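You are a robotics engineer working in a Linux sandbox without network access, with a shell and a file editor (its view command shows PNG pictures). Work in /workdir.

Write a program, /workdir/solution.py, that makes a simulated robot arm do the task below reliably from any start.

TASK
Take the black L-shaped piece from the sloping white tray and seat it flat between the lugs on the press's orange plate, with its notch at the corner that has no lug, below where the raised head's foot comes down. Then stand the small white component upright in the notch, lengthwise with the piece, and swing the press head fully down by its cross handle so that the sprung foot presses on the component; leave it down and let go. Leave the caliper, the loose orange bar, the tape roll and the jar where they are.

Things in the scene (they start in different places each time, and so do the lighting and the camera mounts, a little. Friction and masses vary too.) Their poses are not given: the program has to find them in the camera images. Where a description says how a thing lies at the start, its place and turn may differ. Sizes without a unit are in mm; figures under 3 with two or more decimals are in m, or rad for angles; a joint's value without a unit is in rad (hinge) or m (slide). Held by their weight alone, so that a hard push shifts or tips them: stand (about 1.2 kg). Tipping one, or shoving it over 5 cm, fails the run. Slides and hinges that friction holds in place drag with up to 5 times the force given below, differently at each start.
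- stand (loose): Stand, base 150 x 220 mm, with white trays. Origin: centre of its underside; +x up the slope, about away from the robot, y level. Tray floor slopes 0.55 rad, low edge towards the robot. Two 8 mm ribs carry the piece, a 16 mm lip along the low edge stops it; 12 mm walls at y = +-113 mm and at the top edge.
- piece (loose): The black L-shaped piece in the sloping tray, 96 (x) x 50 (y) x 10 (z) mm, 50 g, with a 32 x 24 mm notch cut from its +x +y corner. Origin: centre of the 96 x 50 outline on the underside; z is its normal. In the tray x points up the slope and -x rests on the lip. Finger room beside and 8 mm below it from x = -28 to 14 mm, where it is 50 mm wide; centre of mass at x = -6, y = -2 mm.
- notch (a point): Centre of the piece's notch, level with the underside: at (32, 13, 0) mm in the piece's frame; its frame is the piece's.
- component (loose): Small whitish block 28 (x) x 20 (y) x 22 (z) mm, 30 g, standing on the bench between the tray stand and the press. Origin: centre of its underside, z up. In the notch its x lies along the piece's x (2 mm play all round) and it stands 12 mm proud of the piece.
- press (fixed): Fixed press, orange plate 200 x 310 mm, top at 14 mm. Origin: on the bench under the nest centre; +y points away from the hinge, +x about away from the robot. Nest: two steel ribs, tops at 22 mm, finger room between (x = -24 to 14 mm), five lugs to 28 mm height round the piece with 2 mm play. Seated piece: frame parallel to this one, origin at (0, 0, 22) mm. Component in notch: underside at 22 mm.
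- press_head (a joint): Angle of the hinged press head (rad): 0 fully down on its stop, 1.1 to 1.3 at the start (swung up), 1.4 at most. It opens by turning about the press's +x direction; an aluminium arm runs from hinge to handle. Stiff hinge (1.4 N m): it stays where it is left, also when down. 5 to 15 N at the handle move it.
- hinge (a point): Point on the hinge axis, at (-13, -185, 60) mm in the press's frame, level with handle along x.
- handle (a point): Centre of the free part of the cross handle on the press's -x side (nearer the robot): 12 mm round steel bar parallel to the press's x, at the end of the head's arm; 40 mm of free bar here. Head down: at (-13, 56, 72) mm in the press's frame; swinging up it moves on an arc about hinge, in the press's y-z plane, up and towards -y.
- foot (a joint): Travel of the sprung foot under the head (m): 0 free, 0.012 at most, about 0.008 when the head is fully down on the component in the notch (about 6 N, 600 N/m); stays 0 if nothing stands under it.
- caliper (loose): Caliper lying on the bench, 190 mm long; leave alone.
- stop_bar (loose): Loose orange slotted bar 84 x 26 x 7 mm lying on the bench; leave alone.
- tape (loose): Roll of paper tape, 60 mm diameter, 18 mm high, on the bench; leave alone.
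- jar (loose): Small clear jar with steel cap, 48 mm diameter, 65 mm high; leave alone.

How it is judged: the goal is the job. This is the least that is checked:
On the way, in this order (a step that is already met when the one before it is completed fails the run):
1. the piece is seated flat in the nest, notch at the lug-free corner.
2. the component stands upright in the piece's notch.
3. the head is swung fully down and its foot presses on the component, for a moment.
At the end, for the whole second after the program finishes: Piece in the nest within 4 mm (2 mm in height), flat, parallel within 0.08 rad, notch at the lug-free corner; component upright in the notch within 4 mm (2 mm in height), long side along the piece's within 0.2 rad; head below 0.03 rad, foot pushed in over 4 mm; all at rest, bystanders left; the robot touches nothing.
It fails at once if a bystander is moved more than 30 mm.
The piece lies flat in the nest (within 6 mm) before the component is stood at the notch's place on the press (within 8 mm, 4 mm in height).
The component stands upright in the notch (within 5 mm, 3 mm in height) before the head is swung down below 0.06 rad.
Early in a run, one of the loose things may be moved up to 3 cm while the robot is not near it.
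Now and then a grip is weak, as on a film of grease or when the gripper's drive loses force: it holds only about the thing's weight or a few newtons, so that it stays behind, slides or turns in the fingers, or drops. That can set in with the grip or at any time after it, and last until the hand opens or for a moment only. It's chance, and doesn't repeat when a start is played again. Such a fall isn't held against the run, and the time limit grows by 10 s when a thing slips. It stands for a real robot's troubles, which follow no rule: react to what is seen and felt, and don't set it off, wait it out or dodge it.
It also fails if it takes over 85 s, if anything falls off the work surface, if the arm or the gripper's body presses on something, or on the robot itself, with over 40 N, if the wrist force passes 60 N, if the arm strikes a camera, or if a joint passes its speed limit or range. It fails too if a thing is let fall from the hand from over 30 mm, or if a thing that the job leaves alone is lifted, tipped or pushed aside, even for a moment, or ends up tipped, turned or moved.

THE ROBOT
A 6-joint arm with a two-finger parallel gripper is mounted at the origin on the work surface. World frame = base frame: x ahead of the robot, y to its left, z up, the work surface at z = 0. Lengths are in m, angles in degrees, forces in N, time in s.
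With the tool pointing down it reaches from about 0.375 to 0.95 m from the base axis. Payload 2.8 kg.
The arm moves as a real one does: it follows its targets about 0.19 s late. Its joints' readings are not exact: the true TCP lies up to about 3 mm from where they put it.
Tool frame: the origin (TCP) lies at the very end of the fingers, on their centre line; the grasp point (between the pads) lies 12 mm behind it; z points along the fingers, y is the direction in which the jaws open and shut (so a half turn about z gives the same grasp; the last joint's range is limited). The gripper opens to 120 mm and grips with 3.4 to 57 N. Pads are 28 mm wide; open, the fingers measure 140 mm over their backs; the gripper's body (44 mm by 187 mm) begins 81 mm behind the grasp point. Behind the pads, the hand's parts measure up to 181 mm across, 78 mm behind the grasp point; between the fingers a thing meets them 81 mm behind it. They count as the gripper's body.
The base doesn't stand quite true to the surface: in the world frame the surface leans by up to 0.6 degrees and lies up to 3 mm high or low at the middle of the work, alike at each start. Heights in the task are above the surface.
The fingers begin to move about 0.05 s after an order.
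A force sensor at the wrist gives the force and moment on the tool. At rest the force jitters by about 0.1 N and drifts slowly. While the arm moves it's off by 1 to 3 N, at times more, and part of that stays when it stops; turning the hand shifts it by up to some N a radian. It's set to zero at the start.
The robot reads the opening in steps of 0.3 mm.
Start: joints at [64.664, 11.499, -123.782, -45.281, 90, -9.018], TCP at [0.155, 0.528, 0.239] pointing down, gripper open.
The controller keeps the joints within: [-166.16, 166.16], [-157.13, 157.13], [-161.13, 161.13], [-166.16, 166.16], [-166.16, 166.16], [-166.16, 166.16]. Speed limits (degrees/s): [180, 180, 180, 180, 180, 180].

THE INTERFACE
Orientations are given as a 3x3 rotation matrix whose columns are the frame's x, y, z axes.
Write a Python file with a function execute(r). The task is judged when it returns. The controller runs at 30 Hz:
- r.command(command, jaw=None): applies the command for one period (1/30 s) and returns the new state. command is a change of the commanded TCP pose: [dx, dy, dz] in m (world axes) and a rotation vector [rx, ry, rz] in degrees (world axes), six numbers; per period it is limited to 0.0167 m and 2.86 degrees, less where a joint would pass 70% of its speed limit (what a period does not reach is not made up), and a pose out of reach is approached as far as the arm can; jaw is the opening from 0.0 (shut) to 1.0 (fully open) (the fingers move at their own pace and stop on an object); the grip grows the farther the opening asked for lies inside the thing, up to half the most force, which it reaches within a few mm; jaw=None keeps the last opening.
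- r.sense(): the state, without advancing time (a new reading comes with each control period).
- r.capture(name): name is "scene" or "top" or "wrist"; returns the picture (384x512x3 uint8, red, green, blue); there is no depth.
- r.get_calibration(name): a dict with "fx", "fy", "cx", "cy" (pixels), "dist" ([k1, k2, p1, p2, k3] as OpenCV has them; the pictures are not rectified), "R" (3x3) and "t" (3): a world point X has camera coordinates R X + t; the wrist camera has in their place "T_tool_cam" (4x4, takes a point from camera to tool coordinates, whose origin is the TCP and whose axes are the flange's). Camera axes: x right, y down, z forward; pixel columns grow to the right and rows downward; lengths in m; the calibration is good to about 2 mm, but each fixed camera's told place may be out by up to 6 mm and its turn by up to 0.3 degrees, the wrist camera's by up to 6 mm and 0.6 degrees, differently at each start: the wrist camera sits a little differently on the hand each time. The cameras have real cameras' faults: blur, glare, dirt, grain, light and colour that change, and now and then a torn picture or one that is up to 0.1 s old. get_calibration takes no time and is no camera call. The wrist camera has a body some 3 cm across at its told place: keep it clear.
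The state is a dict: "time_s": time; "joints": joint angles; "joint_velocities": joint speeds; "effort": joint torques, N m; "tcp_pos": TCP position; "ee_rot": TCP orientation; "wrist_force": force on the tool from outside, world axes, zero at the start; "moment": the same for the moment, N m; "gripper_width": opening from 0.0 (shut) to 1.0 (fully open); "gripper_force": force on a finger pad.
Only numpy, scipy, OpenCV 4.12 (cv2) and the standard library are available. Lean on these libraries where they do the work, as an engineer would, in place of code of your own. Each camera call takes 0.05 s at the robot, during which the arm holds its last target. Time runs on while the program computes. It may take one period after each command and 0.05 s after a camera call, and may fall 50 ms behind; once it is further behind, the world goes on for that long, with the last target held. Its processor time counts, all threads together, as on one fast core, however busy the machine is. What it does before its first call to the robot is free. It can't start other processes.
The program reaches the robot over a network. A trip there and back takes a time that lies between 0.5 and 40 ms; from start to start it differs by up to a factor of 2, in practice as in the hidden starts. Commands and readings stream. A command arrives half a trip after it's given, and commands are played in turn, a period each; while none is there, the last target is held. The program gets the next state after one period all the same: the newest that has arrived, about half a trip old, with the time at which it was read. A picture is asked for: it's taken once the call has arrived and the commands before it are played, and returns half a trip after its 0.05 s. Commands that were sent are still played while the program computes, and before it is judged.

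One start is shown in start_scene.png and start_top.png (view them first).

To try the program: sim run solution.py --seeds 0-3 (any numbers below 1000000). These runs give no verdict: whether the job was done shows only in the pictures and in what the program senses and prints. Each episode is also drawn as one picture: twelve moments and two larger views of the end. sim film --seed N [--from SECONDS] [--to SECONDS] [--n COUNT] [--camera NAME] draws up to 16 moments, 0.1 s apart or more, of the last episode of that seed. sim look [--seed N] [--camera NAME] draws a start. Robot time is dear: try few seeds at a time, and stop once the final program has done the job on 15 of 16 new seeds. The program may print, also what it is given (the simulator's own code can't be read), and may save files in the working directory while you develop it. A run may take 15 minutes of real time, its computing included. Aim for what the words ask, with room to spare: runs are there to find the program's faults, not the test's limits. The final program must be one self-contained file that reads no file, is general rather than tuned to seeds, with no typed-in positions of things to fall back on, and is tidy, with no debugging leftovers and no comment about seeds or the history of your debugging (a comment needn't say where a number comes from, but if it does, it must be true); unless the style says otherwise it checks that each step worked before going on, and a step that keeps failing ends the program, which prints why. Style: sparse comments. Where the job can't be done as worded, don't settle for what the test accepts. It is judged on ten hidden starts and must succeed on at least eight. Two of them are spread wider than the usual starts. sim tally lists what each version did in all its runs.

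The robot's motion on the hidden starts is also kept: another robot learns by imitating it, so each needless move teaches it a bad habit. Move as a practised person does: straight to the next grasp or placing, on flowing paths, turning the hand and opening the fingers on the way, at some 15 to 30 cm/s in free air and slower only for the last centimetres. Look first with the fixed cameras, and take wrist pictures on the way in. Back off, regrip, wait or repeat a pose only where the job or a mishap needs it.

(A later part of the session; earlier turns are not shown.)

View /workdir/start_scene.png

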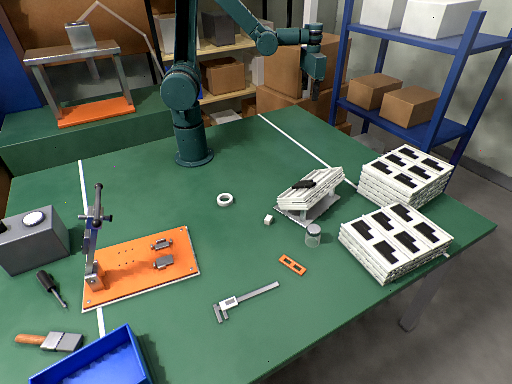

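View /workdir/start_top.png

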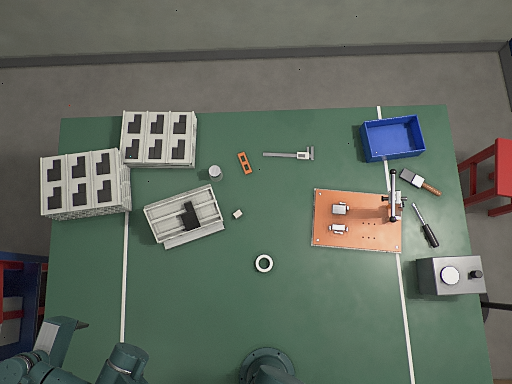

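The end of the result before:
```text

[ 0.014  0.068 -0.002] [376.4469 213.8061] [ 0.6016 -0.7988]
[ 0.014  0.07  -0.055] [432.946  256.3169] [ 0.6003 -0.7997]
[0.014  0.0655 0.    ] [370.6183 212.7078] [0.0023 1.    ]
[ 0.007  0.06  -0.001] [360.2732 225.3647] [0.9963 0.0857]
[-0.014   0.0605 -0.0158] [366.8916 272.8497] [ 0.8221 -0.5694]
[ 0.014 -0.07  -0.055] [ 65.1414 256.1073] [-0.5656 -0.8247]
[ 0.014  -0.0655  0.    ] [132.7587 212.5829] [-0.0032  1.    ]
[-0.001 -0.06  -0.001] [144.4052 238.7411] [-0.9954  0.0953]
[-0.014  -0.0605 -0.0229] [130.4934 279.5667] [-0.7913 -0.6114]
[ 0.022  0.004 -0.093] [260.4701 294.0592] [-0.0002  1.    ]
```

```bash
cd /workdir; python3 - <<'E'
s=open('fing.py').read()
s=s.replace("((xb,66.5,0),(xb,63.5,0),4),((11,yc,-1),(-11,yc,-1),12),((xd,yd,-4),(xd,yd,-30),12)","((xb,63.5,0),(xb,66.5,0),4),((-11,yc,-1),(11,yc,-1),12),((xd,yd,-26),(xd,yd,-4),12)")
s=s.replace("np.array([xe,20,-93.]),np.array([xe,-20,-93.])","np.array([xe,-20,-100.]),np.array([xe,20,-100.])").replace("SIGN=-1","SIGN=1").replace("60.5,22.","60.5,20.")
open('fing.py','w').write(s)
E
time python3 fing.py
```

View /workdir/a.png

```text
[ 13.9094  67.6068  69.9344  12.3449  60.773  -13.8926  60.6446  20.0974] 0.9087005986828511
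[ 14.0903  66.7287  68.7743  12.8033  60.0609 -13.994   60.4679  21.2697] 0.47114227752662874
[ 13.6717  67.6745  69.4581  13.072   60.0523 -13.9955  60.5358  21.4216] 0.40412628236321246
[ 13.3496  67.9495  69.5777  12.8661  60.0781 -13.9949  60.4286  21.1734] 0.3883668364183593
[ 13.6023  67.7151  69.3038  12.9259  60.0758 -13.9967  60.4369  21.2551] 0.36566358811317495
[[-3.9652 -1.9768  2.9665  0.1352  0.2838  0.4153 -0.6029]
 [ 2.2381 -0.8825  2.51    0.2112  0.107   0.2736  0.5222]
 [-1.7291 -2.5247  0.1803  0.1443 -0.3353 -0.3378  0.0399]
 [-1.9191  1.1773  4.5861  0.1462  0.1311  0.1159 -0.1697]
 [-1.8878  3.5487 -1.9124 -0.0063  0.103   0.4306 -0.5959]
 [-3.0095  0.6526  3.4117 -1.7521 -0.0678 -0.2052  1.2581]
 [-3.631   0.2251  6.2611  0.1437  0.1078  0.3045 -0.4151]
 [ 0.0786  1.3738  3.3145  0.3573  0.0053  0.3172  0.1245]
 [ 0.6005 -0.4063  2.9988  0.0342 -0.1441 -0.2578 -0.3719]
 [-3.6437 -0.0434  3.9762 -0.3259 -0.1504  0.065  -0.1545]
 [ 1.6361 -1.2622 -1.2698  0.1142  0.2419  0.2724  0.38  ]
 [-2.3034 -2.7023 -0.815   0.0991 -0.4028 -0.0806  0.2291]]
[-1.4613 -0.2351  2.184  -0.0582 -0.0101  0.1094  0.0203]

real	0m4.899s
user	0m16.879s
sys	0m0.118s
```

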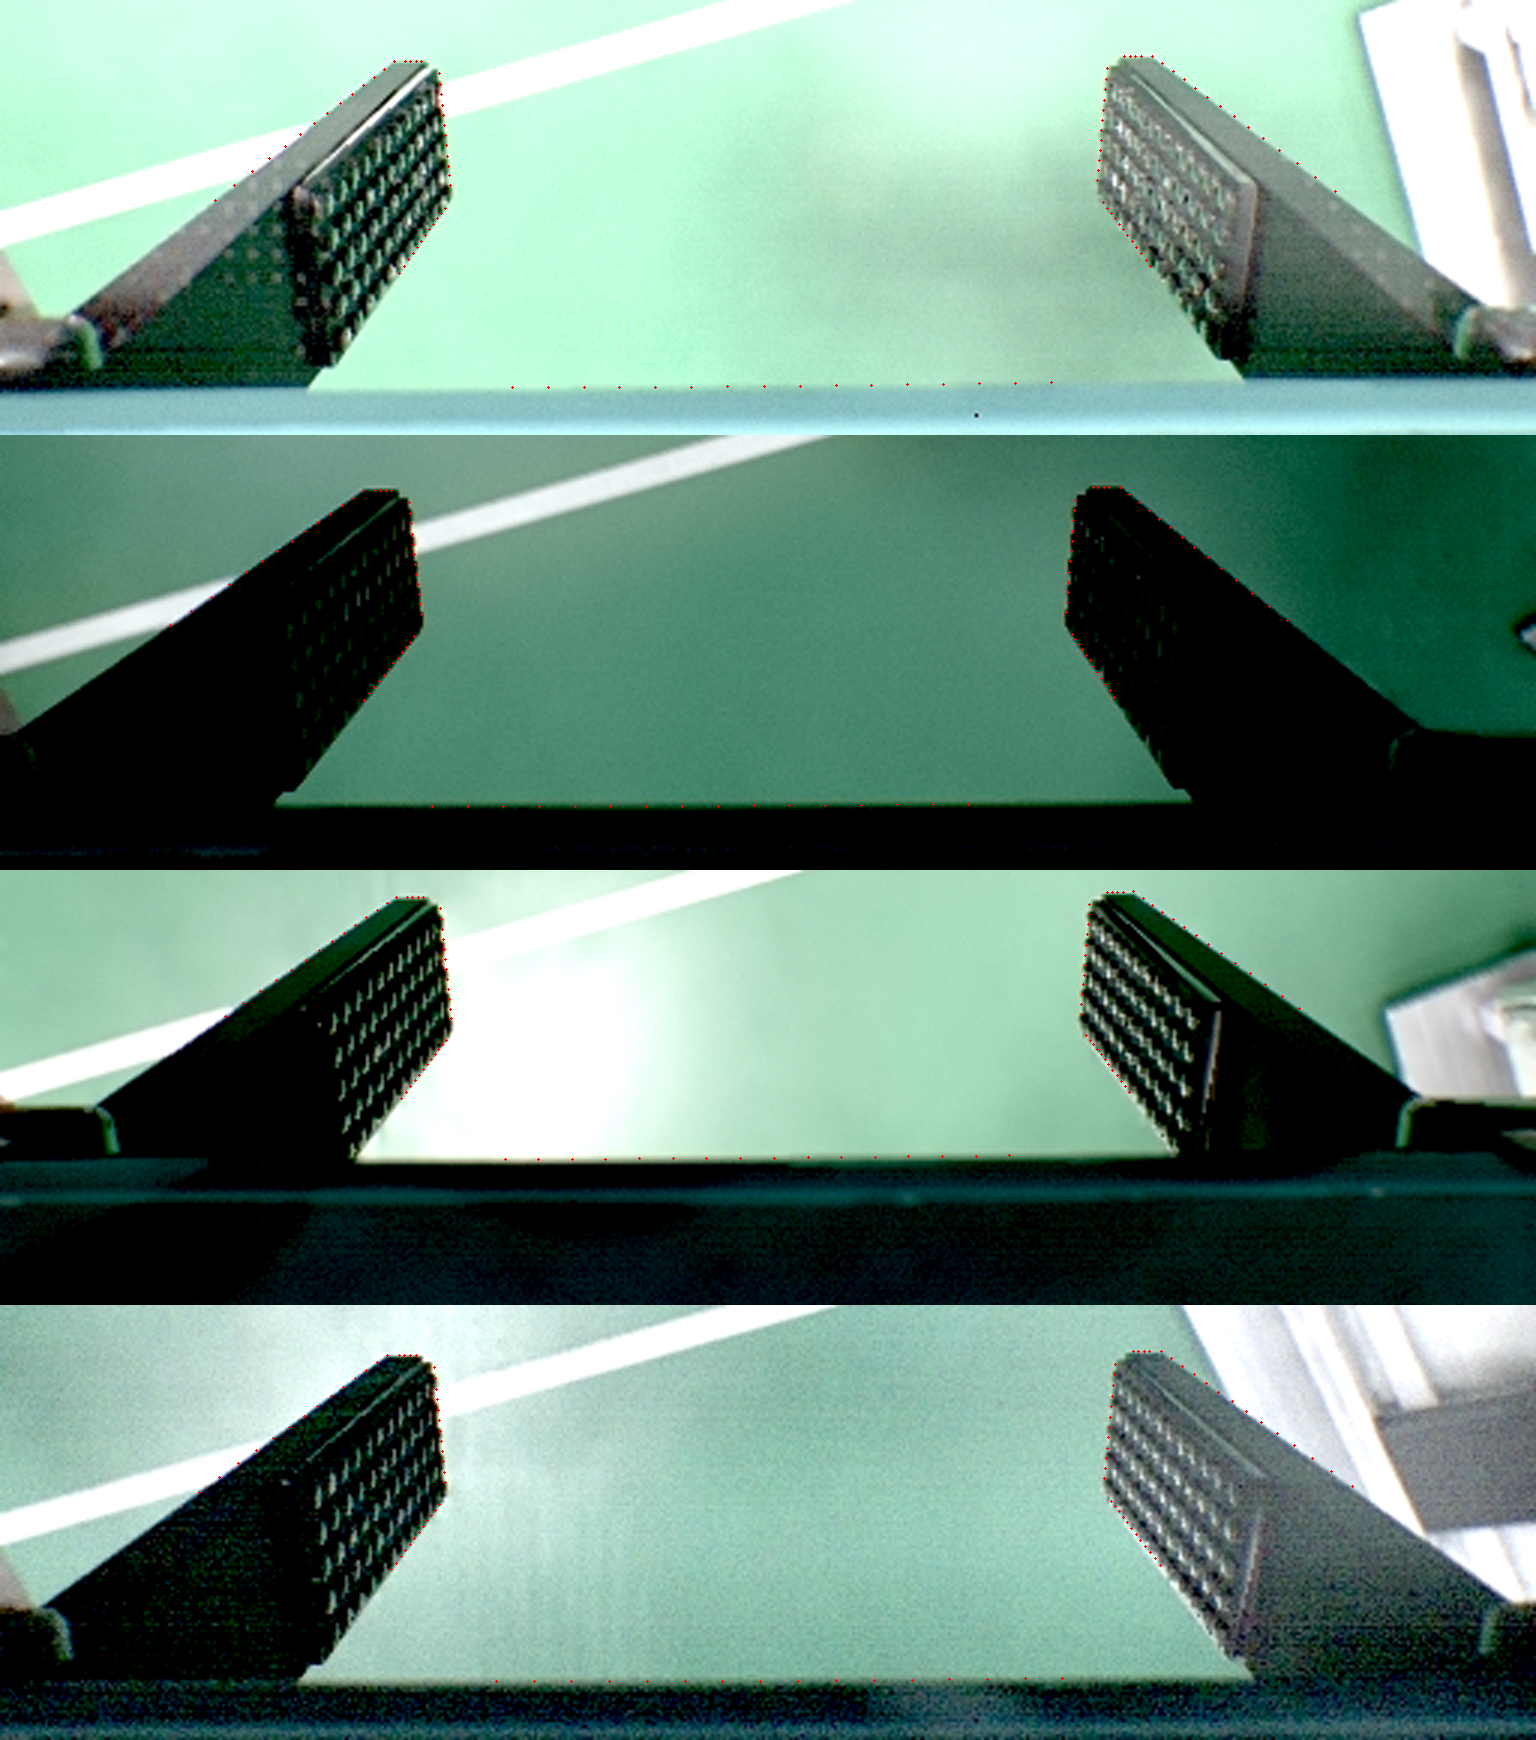

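```bash
cd /workdir; cat > t.py <<'E'
from fing import *
g,X=pickle.load(open('d/fing.pkl','rb'))
log,pics,cal=pickle.load(open('d/survey.pkl','rb'))
c=dict(cal[0]);c['T_tool_cam']=np.array(c['T_tool_cam'])@T6(X[1,:6])
ims=[]
for k in (6,8,9):
    w=wcam(c,pics[k][1]); im=rect(pics[k][2][0],w,.45,.69,-.22,.02,.014,.0004)[:,:,::-1].copy()
    im=(255*(im/255.)**.7).astype('u1')
    for j in range(0,600,50): im[j,::3]=255;im[::3,j]=255
    ims.append(im)
ims2=[]
for k in (6,8,9):
    w=wcam(c,pics[k][1]); im=rect(pics[k][2][0],w,.505,.625,-.145,-.025,.022,.0002)[:,:,::-1].copy()
    im=(255*(im/255.)**.7).astype('u1')
    for j in range(0,600,50): im[j,::3]=255;im[::3,j]=255
    ims2.append(im[:600,:600])
cv2.imwrite('a.png',np.vstack([np.hstack([i[:600,:600] for i in ims]),np.hstack(ims2)]))
E
python3 t.py
```

View /workdir/a.png

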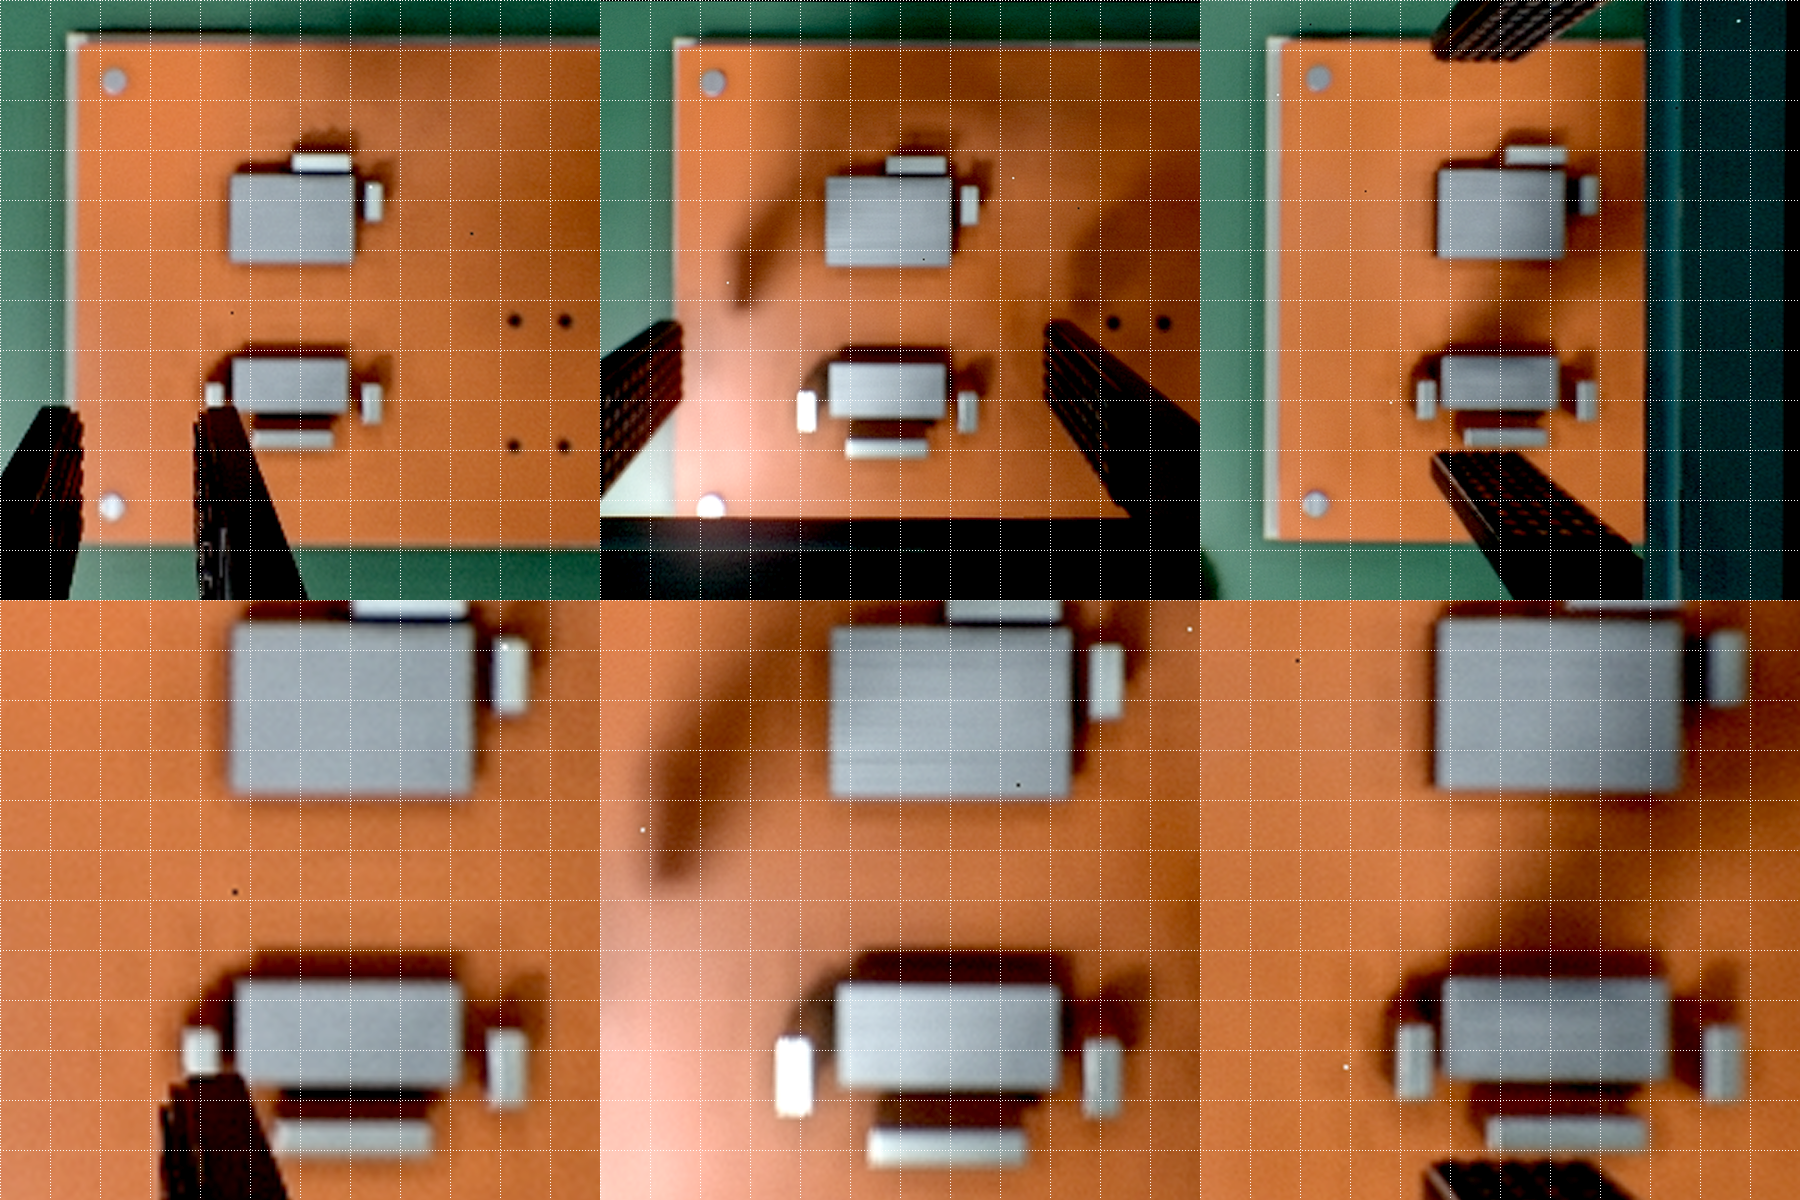

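```bash
cd /workdir; cat > t.py <<'E'
from lib import *
log,pics,cal=pickle.load(open('d/survey.pkl','rb'))
S=Cam(cal[2]);ims=[]
for k in (8,9):
    st=pics[k][1];im=cv2.resize((255*(pics[k][2][2][120:300,130:290,::-1]/255.)**.6).astype('u1'),None,fx=5,fy=5,interpolation=cv2.INTER_CUBIC)
    def dot(P,c):
        u=(S.proj(P)-[130,120]+.5)*5;cv2.circle(im,(int(u[0]),int(u[1])),2,c,-1)
    for z in (-93,-130,-150,-170):
        for x in(-22,22):
            for y in(-93.5,93.5): dot(st['tcp_pos']+st['ee_rot']@np.array([x,y,z])/1000,(0,0,255) if x>0 else (0,255,255))
    dot(st['tcp_pos'],(255,0,255))
    ims.append(im)
cv2.imwrite('a.png',np.hstack(ims))
E
python3 t.py
```

View /workdir/a.png

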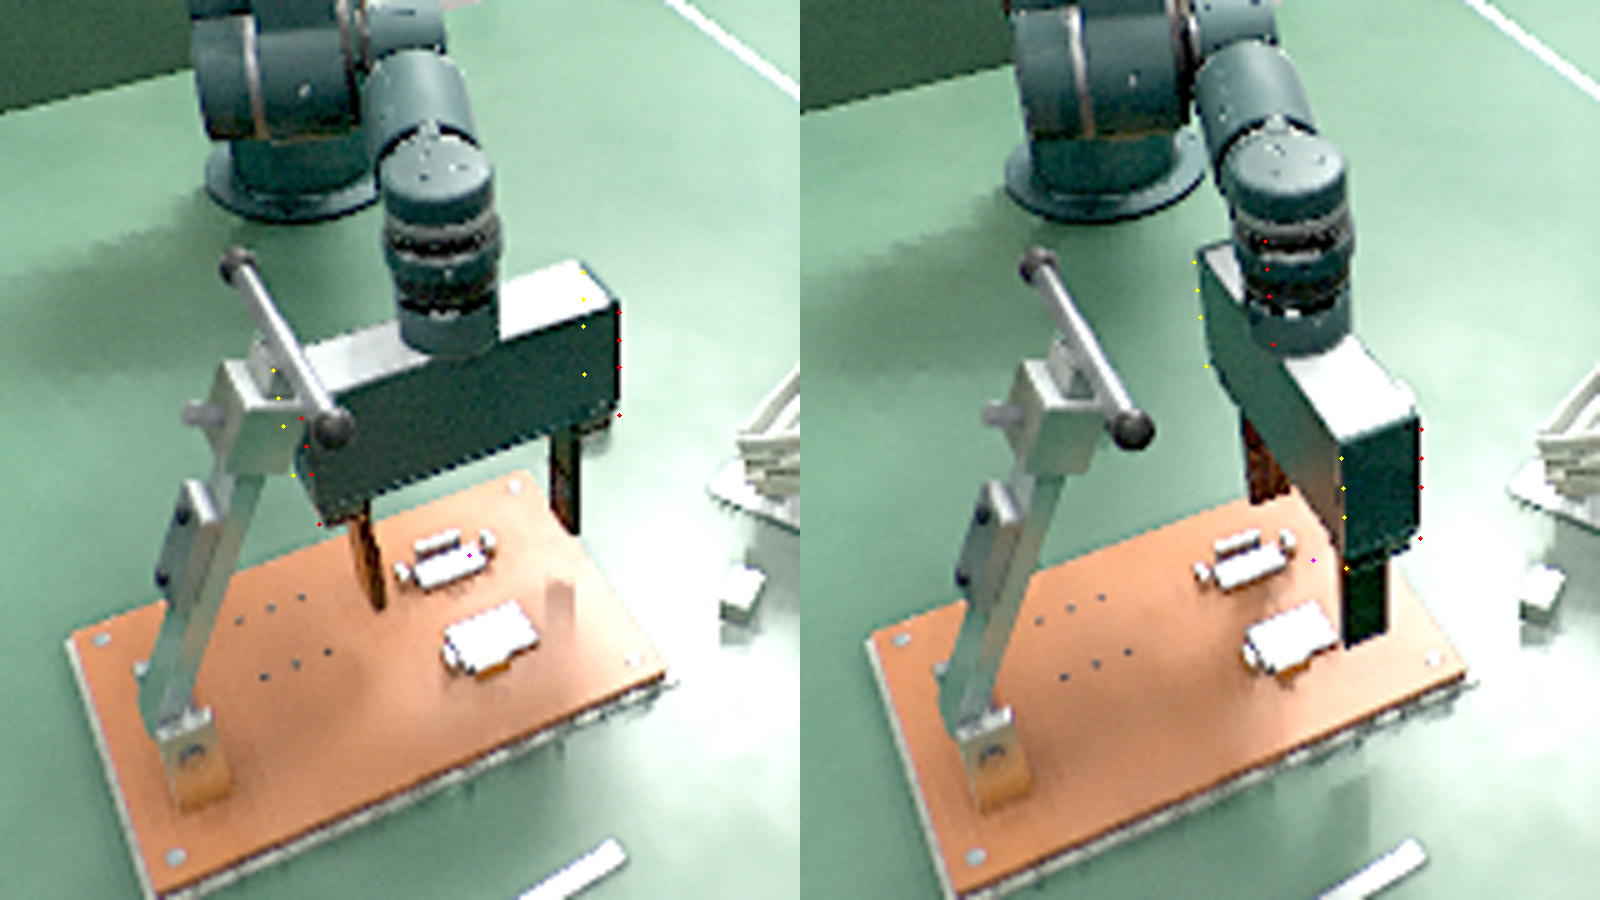

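```bash
cd /workdir; cat > p1.py <<'E'
"""Seat the L-shaped piece and the component in the press, then swing the head down."""
import cv2
import numpy as np
from scipy.interpolate import BPoly
from scipy.optimize import least_squares
from scipy.spatial.transform import Rotation

cv2.setNumThreads(1)

MM = 1e-3
DEG = np.pi / 180
DT = 1 / 30


class Failure(Exception):
    """A step that cannot be completed."""


# ---------------------------------------------------------------- poses

def frame(x=0.0, y=0.0, z=0.0, yaw=0.0, pitch=0.0, roll=0.0):
    """4x4 pose; a positive pitch raises the x axis."""
    T = np.eye(4)
    T[:3, :3] = Rotation.from_euler("ZYX", [yaw, -pitch, roll]).as_matrix()
    T[:3, 3] = x, y, z
    return T


def twist(v):
    T = np.eye(4)
    T[:3, :3] = cv2.Rodrigues(np.array(v[3:6], float))[0]
    T[:3, 3] = v[:3]
    return T


def offset(a, b):
    """Translation and rotation vector of pose b in the frame of pose a."""
    T = inv(a) @ b
    return np.r_[T[:3, 3], Rotation.from_matrix(T[:3, :3]).as_rotvec()]


def apply(T, points):
    return np.asarray(points) @ T[:3, :3].T + T[:3, 3]


def shifted(T, by):
    T = T.copy()
    T[:3, 3] += by
    return T


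def yaw_of(T):
    return np.arctan2(T[1, 0], T[0, 0])


def wrap(angle, period=2 * np.pi):
    return (angle + period / 2) % period - period / 2


inv, norm = np.linalg.inv, np.linalg.norm
UP = np.array([0.0, 0.0, 1.0])
FLIP = frame(roll=np.pi)


# ---------------------------------------------------------------- shapes
# An edge sample is a row: point, direction, and the colour weights whose
# response is higher on its left than on its right.

GREY = np.array([1, 1, 1]) / 3
WHITE = np.array([0.8, -0.2, 0.4])
ORANGE = np.array([1.0, -1.0, 0.0])
STEEL = np.array([-0.35, 0.0, 1.0])
RED = np.array([1.0, 0.0, 0.0])
GREEN = np.array([0.0, 1.0, 0.0])


def box(x0, x1, y0, y1):
    return np.array([(x0, y0), (x1, y0), (x1, y1), (x0, y1)]) * MM


def raised(outline, z):
    return np.c_[outline, np.full(len(outline), z)]


def line(a, b, colour, spacing):
    length = norm(b - a)
    count = max(2, int(length / spacing))
    along = np.linspace(1.5 * MM, length - 1.5 * MM, count)[:, None]
    direction = (b - a) / length
    return np.c_[a + along * direction, np.tile(np.r_[direction, colour], (count, 1))]


def loop(corners, colour, spacing):
    return np.vstack([line(a, b, colour, spacing)
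                      for a, b in zip(corners, np.roll(corners, -1, 0))])


def ring(centre, radius, colour, count=8, axes=np.eye(3)):
    turn = np.linspace(0, 2 * np.pi, count, endpoint=False)[:, None]
    out = np.cos(turn) * axes[0] + np.sin(turn) * axes[1]
    return np.c_[centre + radius * out, np.cross(axes[2], out), np.tile(colour, (count, 1))]


def silhouette(outline, height, eye, colour, spacing):
    """Outer edges of an upright prism as seen from eye."""
    edges = loop(raised(outline, height), colour, spacing)
    facing = np.sum(np.cross(edges[:, 3:6], UP) * (eye - edges[:, :3]), 1) > 0
    edges[facing, 2] = 0
    return edges

E
cat > p2.py <<'E'

# ---------------------------------------------------------------- vision

TONE = (255 * (np.arange(256) / 255) ** 0.7).astype(np.float32)


class View:
    """A picture with the pose of the camera that took it."""

    def __init__(self, picture, calibration, camera):
        c = calibration
        self.rgb = cv2.GaussianBlur(cv2.LUT(picture, TONE), (5, 5), 0.8)
        self.K = np.array([[c["fx"], 0, c["cx"]], [0, c["fy"], c["cy"]], [0, 0, 1.0]])
        self.dist = np.array(c["dist"], float)
        self.camera = camera
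        self.clear = np.zeros(picture.shape[:2], np.uint8)
        self.clear[4:-4, 4:-4] = 1

    def eye(self, T):
        return apply(inv(T), self.camera[:3, 3])

    def project(self, T, points):
        p = apply(inv(self.camera) @ T, points)
        x, y = np.clip(p[..., 0] / p[..., 2], -1.2, 1.2), np.clip(p[..., 1] / p[..., 2], -1.2, 1.2)
        k1, k2, p1, p2, k3 = self.dist
        r2 = x * x + y * y
        radial = 1 + r2 * (k1 + r2 * (k2 + r2 * k3))
        u = x * radial + 2 * p1 * x * y + p2 * (r2 + 2 * x * x)
        v = y * radial + p1 * (r2 + 2 * y * y) + 2 * p2 * x * y
        return np.stack([u, v], -1) * np.diag(self.K)[:2] + self.K[:2, 2]

    def hide(self, T, points, margin=4):
        hull = cv2.convexHull(np.round(self.project(T, points)).astype(np.int32))
        cv2.fillConvexPoly(self.clear, hull, 0)
        cv2.polylines(self.clear, [hull], True, 0, 2 * margin)

    def sample(self, uv):
        uv = uv.astype(np.float32)
        return (cv2.remap(self.rgb, uv, None, cv2.INTER_LINEAR, borderMode=cv2.BORDER_REPLICATE),
                cv2.remap(self.clear, uv, None, cv2.INTER_NEAREST) > 0)

    def normals(self, T, edges):
        uv = self.project(T, edges[:, :3])
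        t = self.project(T, edges[:, :3] + MM * edges[:, 3:6]) - uv
        return uv, t[:, ::-1] * [-1, 1] / norm(t, axis=1, keepdims=True)

    def find_edges(self, T, edges, reach):
        """Best step across each edge sample: pixel, normal, contrast, and whether it is in view."""
        uv, normal = self.normals(T, edges)
        steps = np.arange(-reach - 1.5, reach + 1.6, 0.5)
        rgb, clear = self.sample(uv[:, None] + steps[:, None] * normal[:, None])
        profile = np.einsum("nsc,nc->ns", rgb, edges[:, 6:])
        drop = (profile[:, :-4] - profile[:, 4:]) * (clear[:, :-4] & clear[:, 4:])
        steps = steps[2:-2]
        k = (drop * np.exp(-0.5 * (steps / reach) ** 2))[:, 1:-1].argmax(1) + 1
        a, b, c = (drop[np.arange(len(k)), k + i] for i in (-1, 0, 1))
        fine = np.clip(0.5 * (a - c) / np.minimum(a - 2 * b + c, -1e-3), -1, 1)
        return uv + (steps[k] + 0.5 * fine)[:, None] * normal, normal, b, clear[:, clear.shape[1] // 2]


def fit(views, start, shape, spread, reaches=(6, 3, 2)):
    """Refine a pose on a shape's edges. Returns it and the share of visible edges matched.

    spread holds the expected errors of start along and about its own axes.
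    """
    spread = np.r_[spread, 0.5]
    v = np.zeros(7)
    for reach in reaches:
        T = start @ twist(v * spread)
        found, visible = [], 0
        for view in views:
            edges = shape(view.eye(T))
            pixel, normal, contrast, seen = view.find_edges(T, edges, reach)
            visible += seen.sum()
            use = seen & (contrast > 5)
            weight = contrast[use] / (contrast[use] + 15)
            found.append((view, edges[use, :3], pixel[use], normal[use], weight))
        weights = np.concatenate([f[4] for f in found])
        if len(weights) < 8:
            return start, 0.0

        def misses(v):
            # The last unknown is the bloom of bright areas, in pixels.
            T = start @ twist(v * spread)
            return np.concatenate([np.sum((view.project(T, points) - pixel) * normal, 1)
                                   for view, points, pixel, normal, _ in found]) + v[6] * spread[6]

        miss = misses(v)
        slope = np.stack([(misses(v + 0.01 * e) - miss) / 0.01 for e in np.eye(7)], 1)
        miss -= slope @ v
        scale = reach / 4

        def residuals(v):
            m = miss + slope @ v
            return np.r_[weights * np.sign(m) * scale * np.sqrt(np.log1p((m / scale) ** 2)), 0.6 * v]

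        v = least_squares(residuals, v, method="lm", xtol=1e-3, ftol=1e-3).x
    return start @ twist(v * spread), np.sum(np.abs(miss + slope @ v) < 1.0) / visible


def contrast_at(view, T, edges, shifts):
    """Mean edge support of a shape for each shift in its own x-y plane."""
    uv, normal = view.normals(T, edges)
    moved = view.project(T, edges[:, None, :3] + shifts)
    inner, seen = view.sample(moved - 2 * normal[:, None])
    outer, seen_too = view.sample(moved + 2 * normal[:, None])
    drop = ((inner - outer) @ edges[:, 6:, None].astype(np.float32))[..., 0]
    seen &= seen_too
    return np.sum(drop / (np.abs(drop) + 30) * seen, 0) / (0.7 * seen.sum(0) + 0.3 * len(edges))

E
cat p1.py p2.py > core.py
cat > t.py <<'E'
from core import *
import pickle
np.set_printoptions(precision=2,suppress=True,linewidth=160)
g,X=pickle.load(open('d/fing.pkl','rb'))
log,pics,cal=pickle.load(open('d/survey.pkl','rb'))
mount=np.array(cal[0]['T_tool_cam'])@twist(X[1,:6])
def V(k):
    st=pics[k][1];T=np.eye(4);T[:3,:3]=st['ee_rot'];T[:3,3]=st['tcp_pos'];return View(pics[k][2][0],cal[0],T@mount)
B={'rib1':((14,48,-24,24),22),'rib2':((-44,-24,-22,22),22),'l1':((50,56,-23,-1),28),'l2':((30,44,-33,-27),28),'l3':((-48,-34,-33,-27),28),'l4':((-48,-34,27,33),28),'l5':((-56,-50,-15,15),28)}
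parts={}
for n,(b,z) in B.items():
    c=raised(box(*b),z*MM)
    for i,s in enumerate(['y0','x1','y1','x0']): parts[n+s]=line(c[i],c[(i+1)%4],STEEL,3*MM)
c=raised(box(-100,100,-225,85),.014)
for i,s in enumerate(['y0','x1','y1','x0']): parts['pl'+s]=line(c[i],c[(i+1)%4],ORANGE,12*MM)
R={}
for x in(-85,85): R[f's{x}']=ring(np.array([x,70,16])*MM,5*MM,STEEL,12)
for x in(-10,-60):
  for y in (-90,-110,-130): R[f'h{x},{y}']=ring(np.array([x,y,14])*MM,2.7*MM,-RED,12)
shape=lambda e:np.vstack([p for n,p in parts.items() if n[:2]!='pl'])
out={}
for k in (4,6,7,8,9,10):
    v=V(k);T,q=fit([v],frame(.571,-.095,0,-.006),shape,[.005,.005,.005,.003,.003,.02],(6,4,2,2))
    print(pics[k][0],T[:3,3]*1e3,yaw_of(T)/DEG,q)
    sc=v.eye(T)[2]/312*1e3
    for n,e in parts.items():
        px,nm,ct,seen=v.find_edges(T,e,5);u=seen&(ct>10)
        out.setdefault(n,[]).append(np.median(((px-v.project(T,e[:,:3]))*nm).sum(1)[u])*sc if u.sum()>1 else np.nan)
    for n,e in R.items():
        T2,q=fit([v],T,lambda _:e,[.01,.01,1e-6,1e-6,1e-6,1e-6],(5,3,2));out.setdefault(n,[]).extend(offset(T,T2)[:2]*1e3 if q>.7 else [np.nan]*2)
for n in out: print(n,np.array(out[n]))
E
python3 t.py
```

```text
c200 [573.25 -94.79  -1.02] -0.49916129078995997 0.872093023255814
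n150 [571.99 -95.2   -1.58] -0.45652861341968165 0.8372093023255814
n80 [571.64 -94.97  -1.23] -0.2763492348952706 0.7616279069767442
n45 [571.16 -94.74  -1.67] -0.4393825207381238 0.9011627906976745
n60y [573.09 -96.64  -1.  ] -0.4790193408713943 0.8953488372093024
h [571.26 -96.43  -0.98] -0.2916128582934436 0.877906976744186
rib1y0 [ 0.47  0.2  -0.06  0.26  0.34  0.51]
rib1x1 [-0.36 -0.15 -0.35  0.2   0.01  0.63]
rib1y1 [0.33 0.24 0.24 0.34 0.21 0.09]
rib1x0 [0.46 0.32 0.17 0.35 0.12 0.57]
rib2y0 [ 0.58  0.64  0.29  0.55  0.58 -0.54]
rib2x1 [ 0.22  0.37  0.11  0.3  -0.02  0.65]
rib2y1 [-0.14  0.51 -4.24  0.47  0.34  0.34]
rib2x0 [0.11 0.47 0.39 0.65 0.2  0.5 ]
l1y0 [-1.52 -1.97 -1.98 -1.94 -1.17 -1.77]
l1x1 [0.37 0.25 0.23 0.15 0.23 0.59]
l1y1 [2.2  2.35 2.24 2.32 2.16 2.6 ]
l1x0 [-0.71 -0.22  0.1  -0.08  0.16  0.47]
l2y0 [0.55 0.45 0.37 0.52 0.45 0.47]
l2x1 [1.08 1.77 0.98 1.42 1.2  1.76]
l2y1 [ 0.24  0.06 -0.27 -0.1   0.3  -0.59]
l2x0 [-0.7  -0.97 -0.76 -0.75 -0.81 -0.58]
l3y0 [0.83 0.76 0.53 0.85 0.82 0.27]
l3x1 [2.12 2.44 2.28 2.29 2.46 2.39]
l3y1 [0.78 0.71 0.82 0.55 0.72 0.06]
l3x0 [-1.23 -1.39 -1.38 -1.07 -1.71 -1.59]
l4y0 [-0.31  0.26   nan  0.6   0.23  0.44]
l4x1 [2.27 2.23  nan 2.18 2.18 1.95]
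l4y1 [0.76 0.5   nan 0.65 0.8  0.21]
l4x0 [-1.25 -5.49   nan -0.97 -1.8  -1.44]
l5y0 [ 0.48  0.4   0.23  0.53  0.47 -0.37]
l5x1 [0.43 0.28 0.38 0.57 0.4  0.15]
l5y1 [ 0.82  0.83 -2.43  0.57  0.99  0.24]
l5x0 [0.46 0.22 0.25 0.35 0.27 0.54]
ply0 [ nan  nan  nan  nan  nan 2.42]
plx1 [1.58 1.42 0.69 1.19 1.36 4.18]
ply1 [1.42 0.17 0.07 0.66 0.02 0.99]
plx0 [ 1.42  1.26  1.26 -1.12  0.78  0.85]
s-85 [-0.13  0.43 -0.08  0.06  0.84  0.59  1.04 -0.18  0.28  0.03 -0.01 -0.02]
s85 [-0.42  0.13 -0.1   0.34  0.01  0.02  0.06  0.29 -0.24  0.18 -0.48  0.02]
h-10,-90 [ 0.13 -2.06  0.22 -1.44 -0.27 -1.25 -0.11 -1.39   nan   nan   nan   nan]
h-10,-110 [  nan   nan  0.22 -1.67 -0.34 -1.54 -0.03 -1.75   nan   nan   nan   nan]
h-10,-130 [  nan   nan  0.26 -1.78 -0.34 -1.58 -0.02 -2.01   nan   nan  3.31  2.3 ]
h-60,-90 [-0.   -1.98 -0.12 -1.5  -0.52 -0.82   nan   nan   nan   nan   nan   nan]
h-60,-110 [  nan   nan -0.19 -1.53 -0.58 -1.1    nan   nan   nan   nan   nan   nan]
h-60,-130 [  nan   nan -0.17 -1.77 -0.69 -1.33   nan   nan   nan   nan -0.06 -0.24]
```

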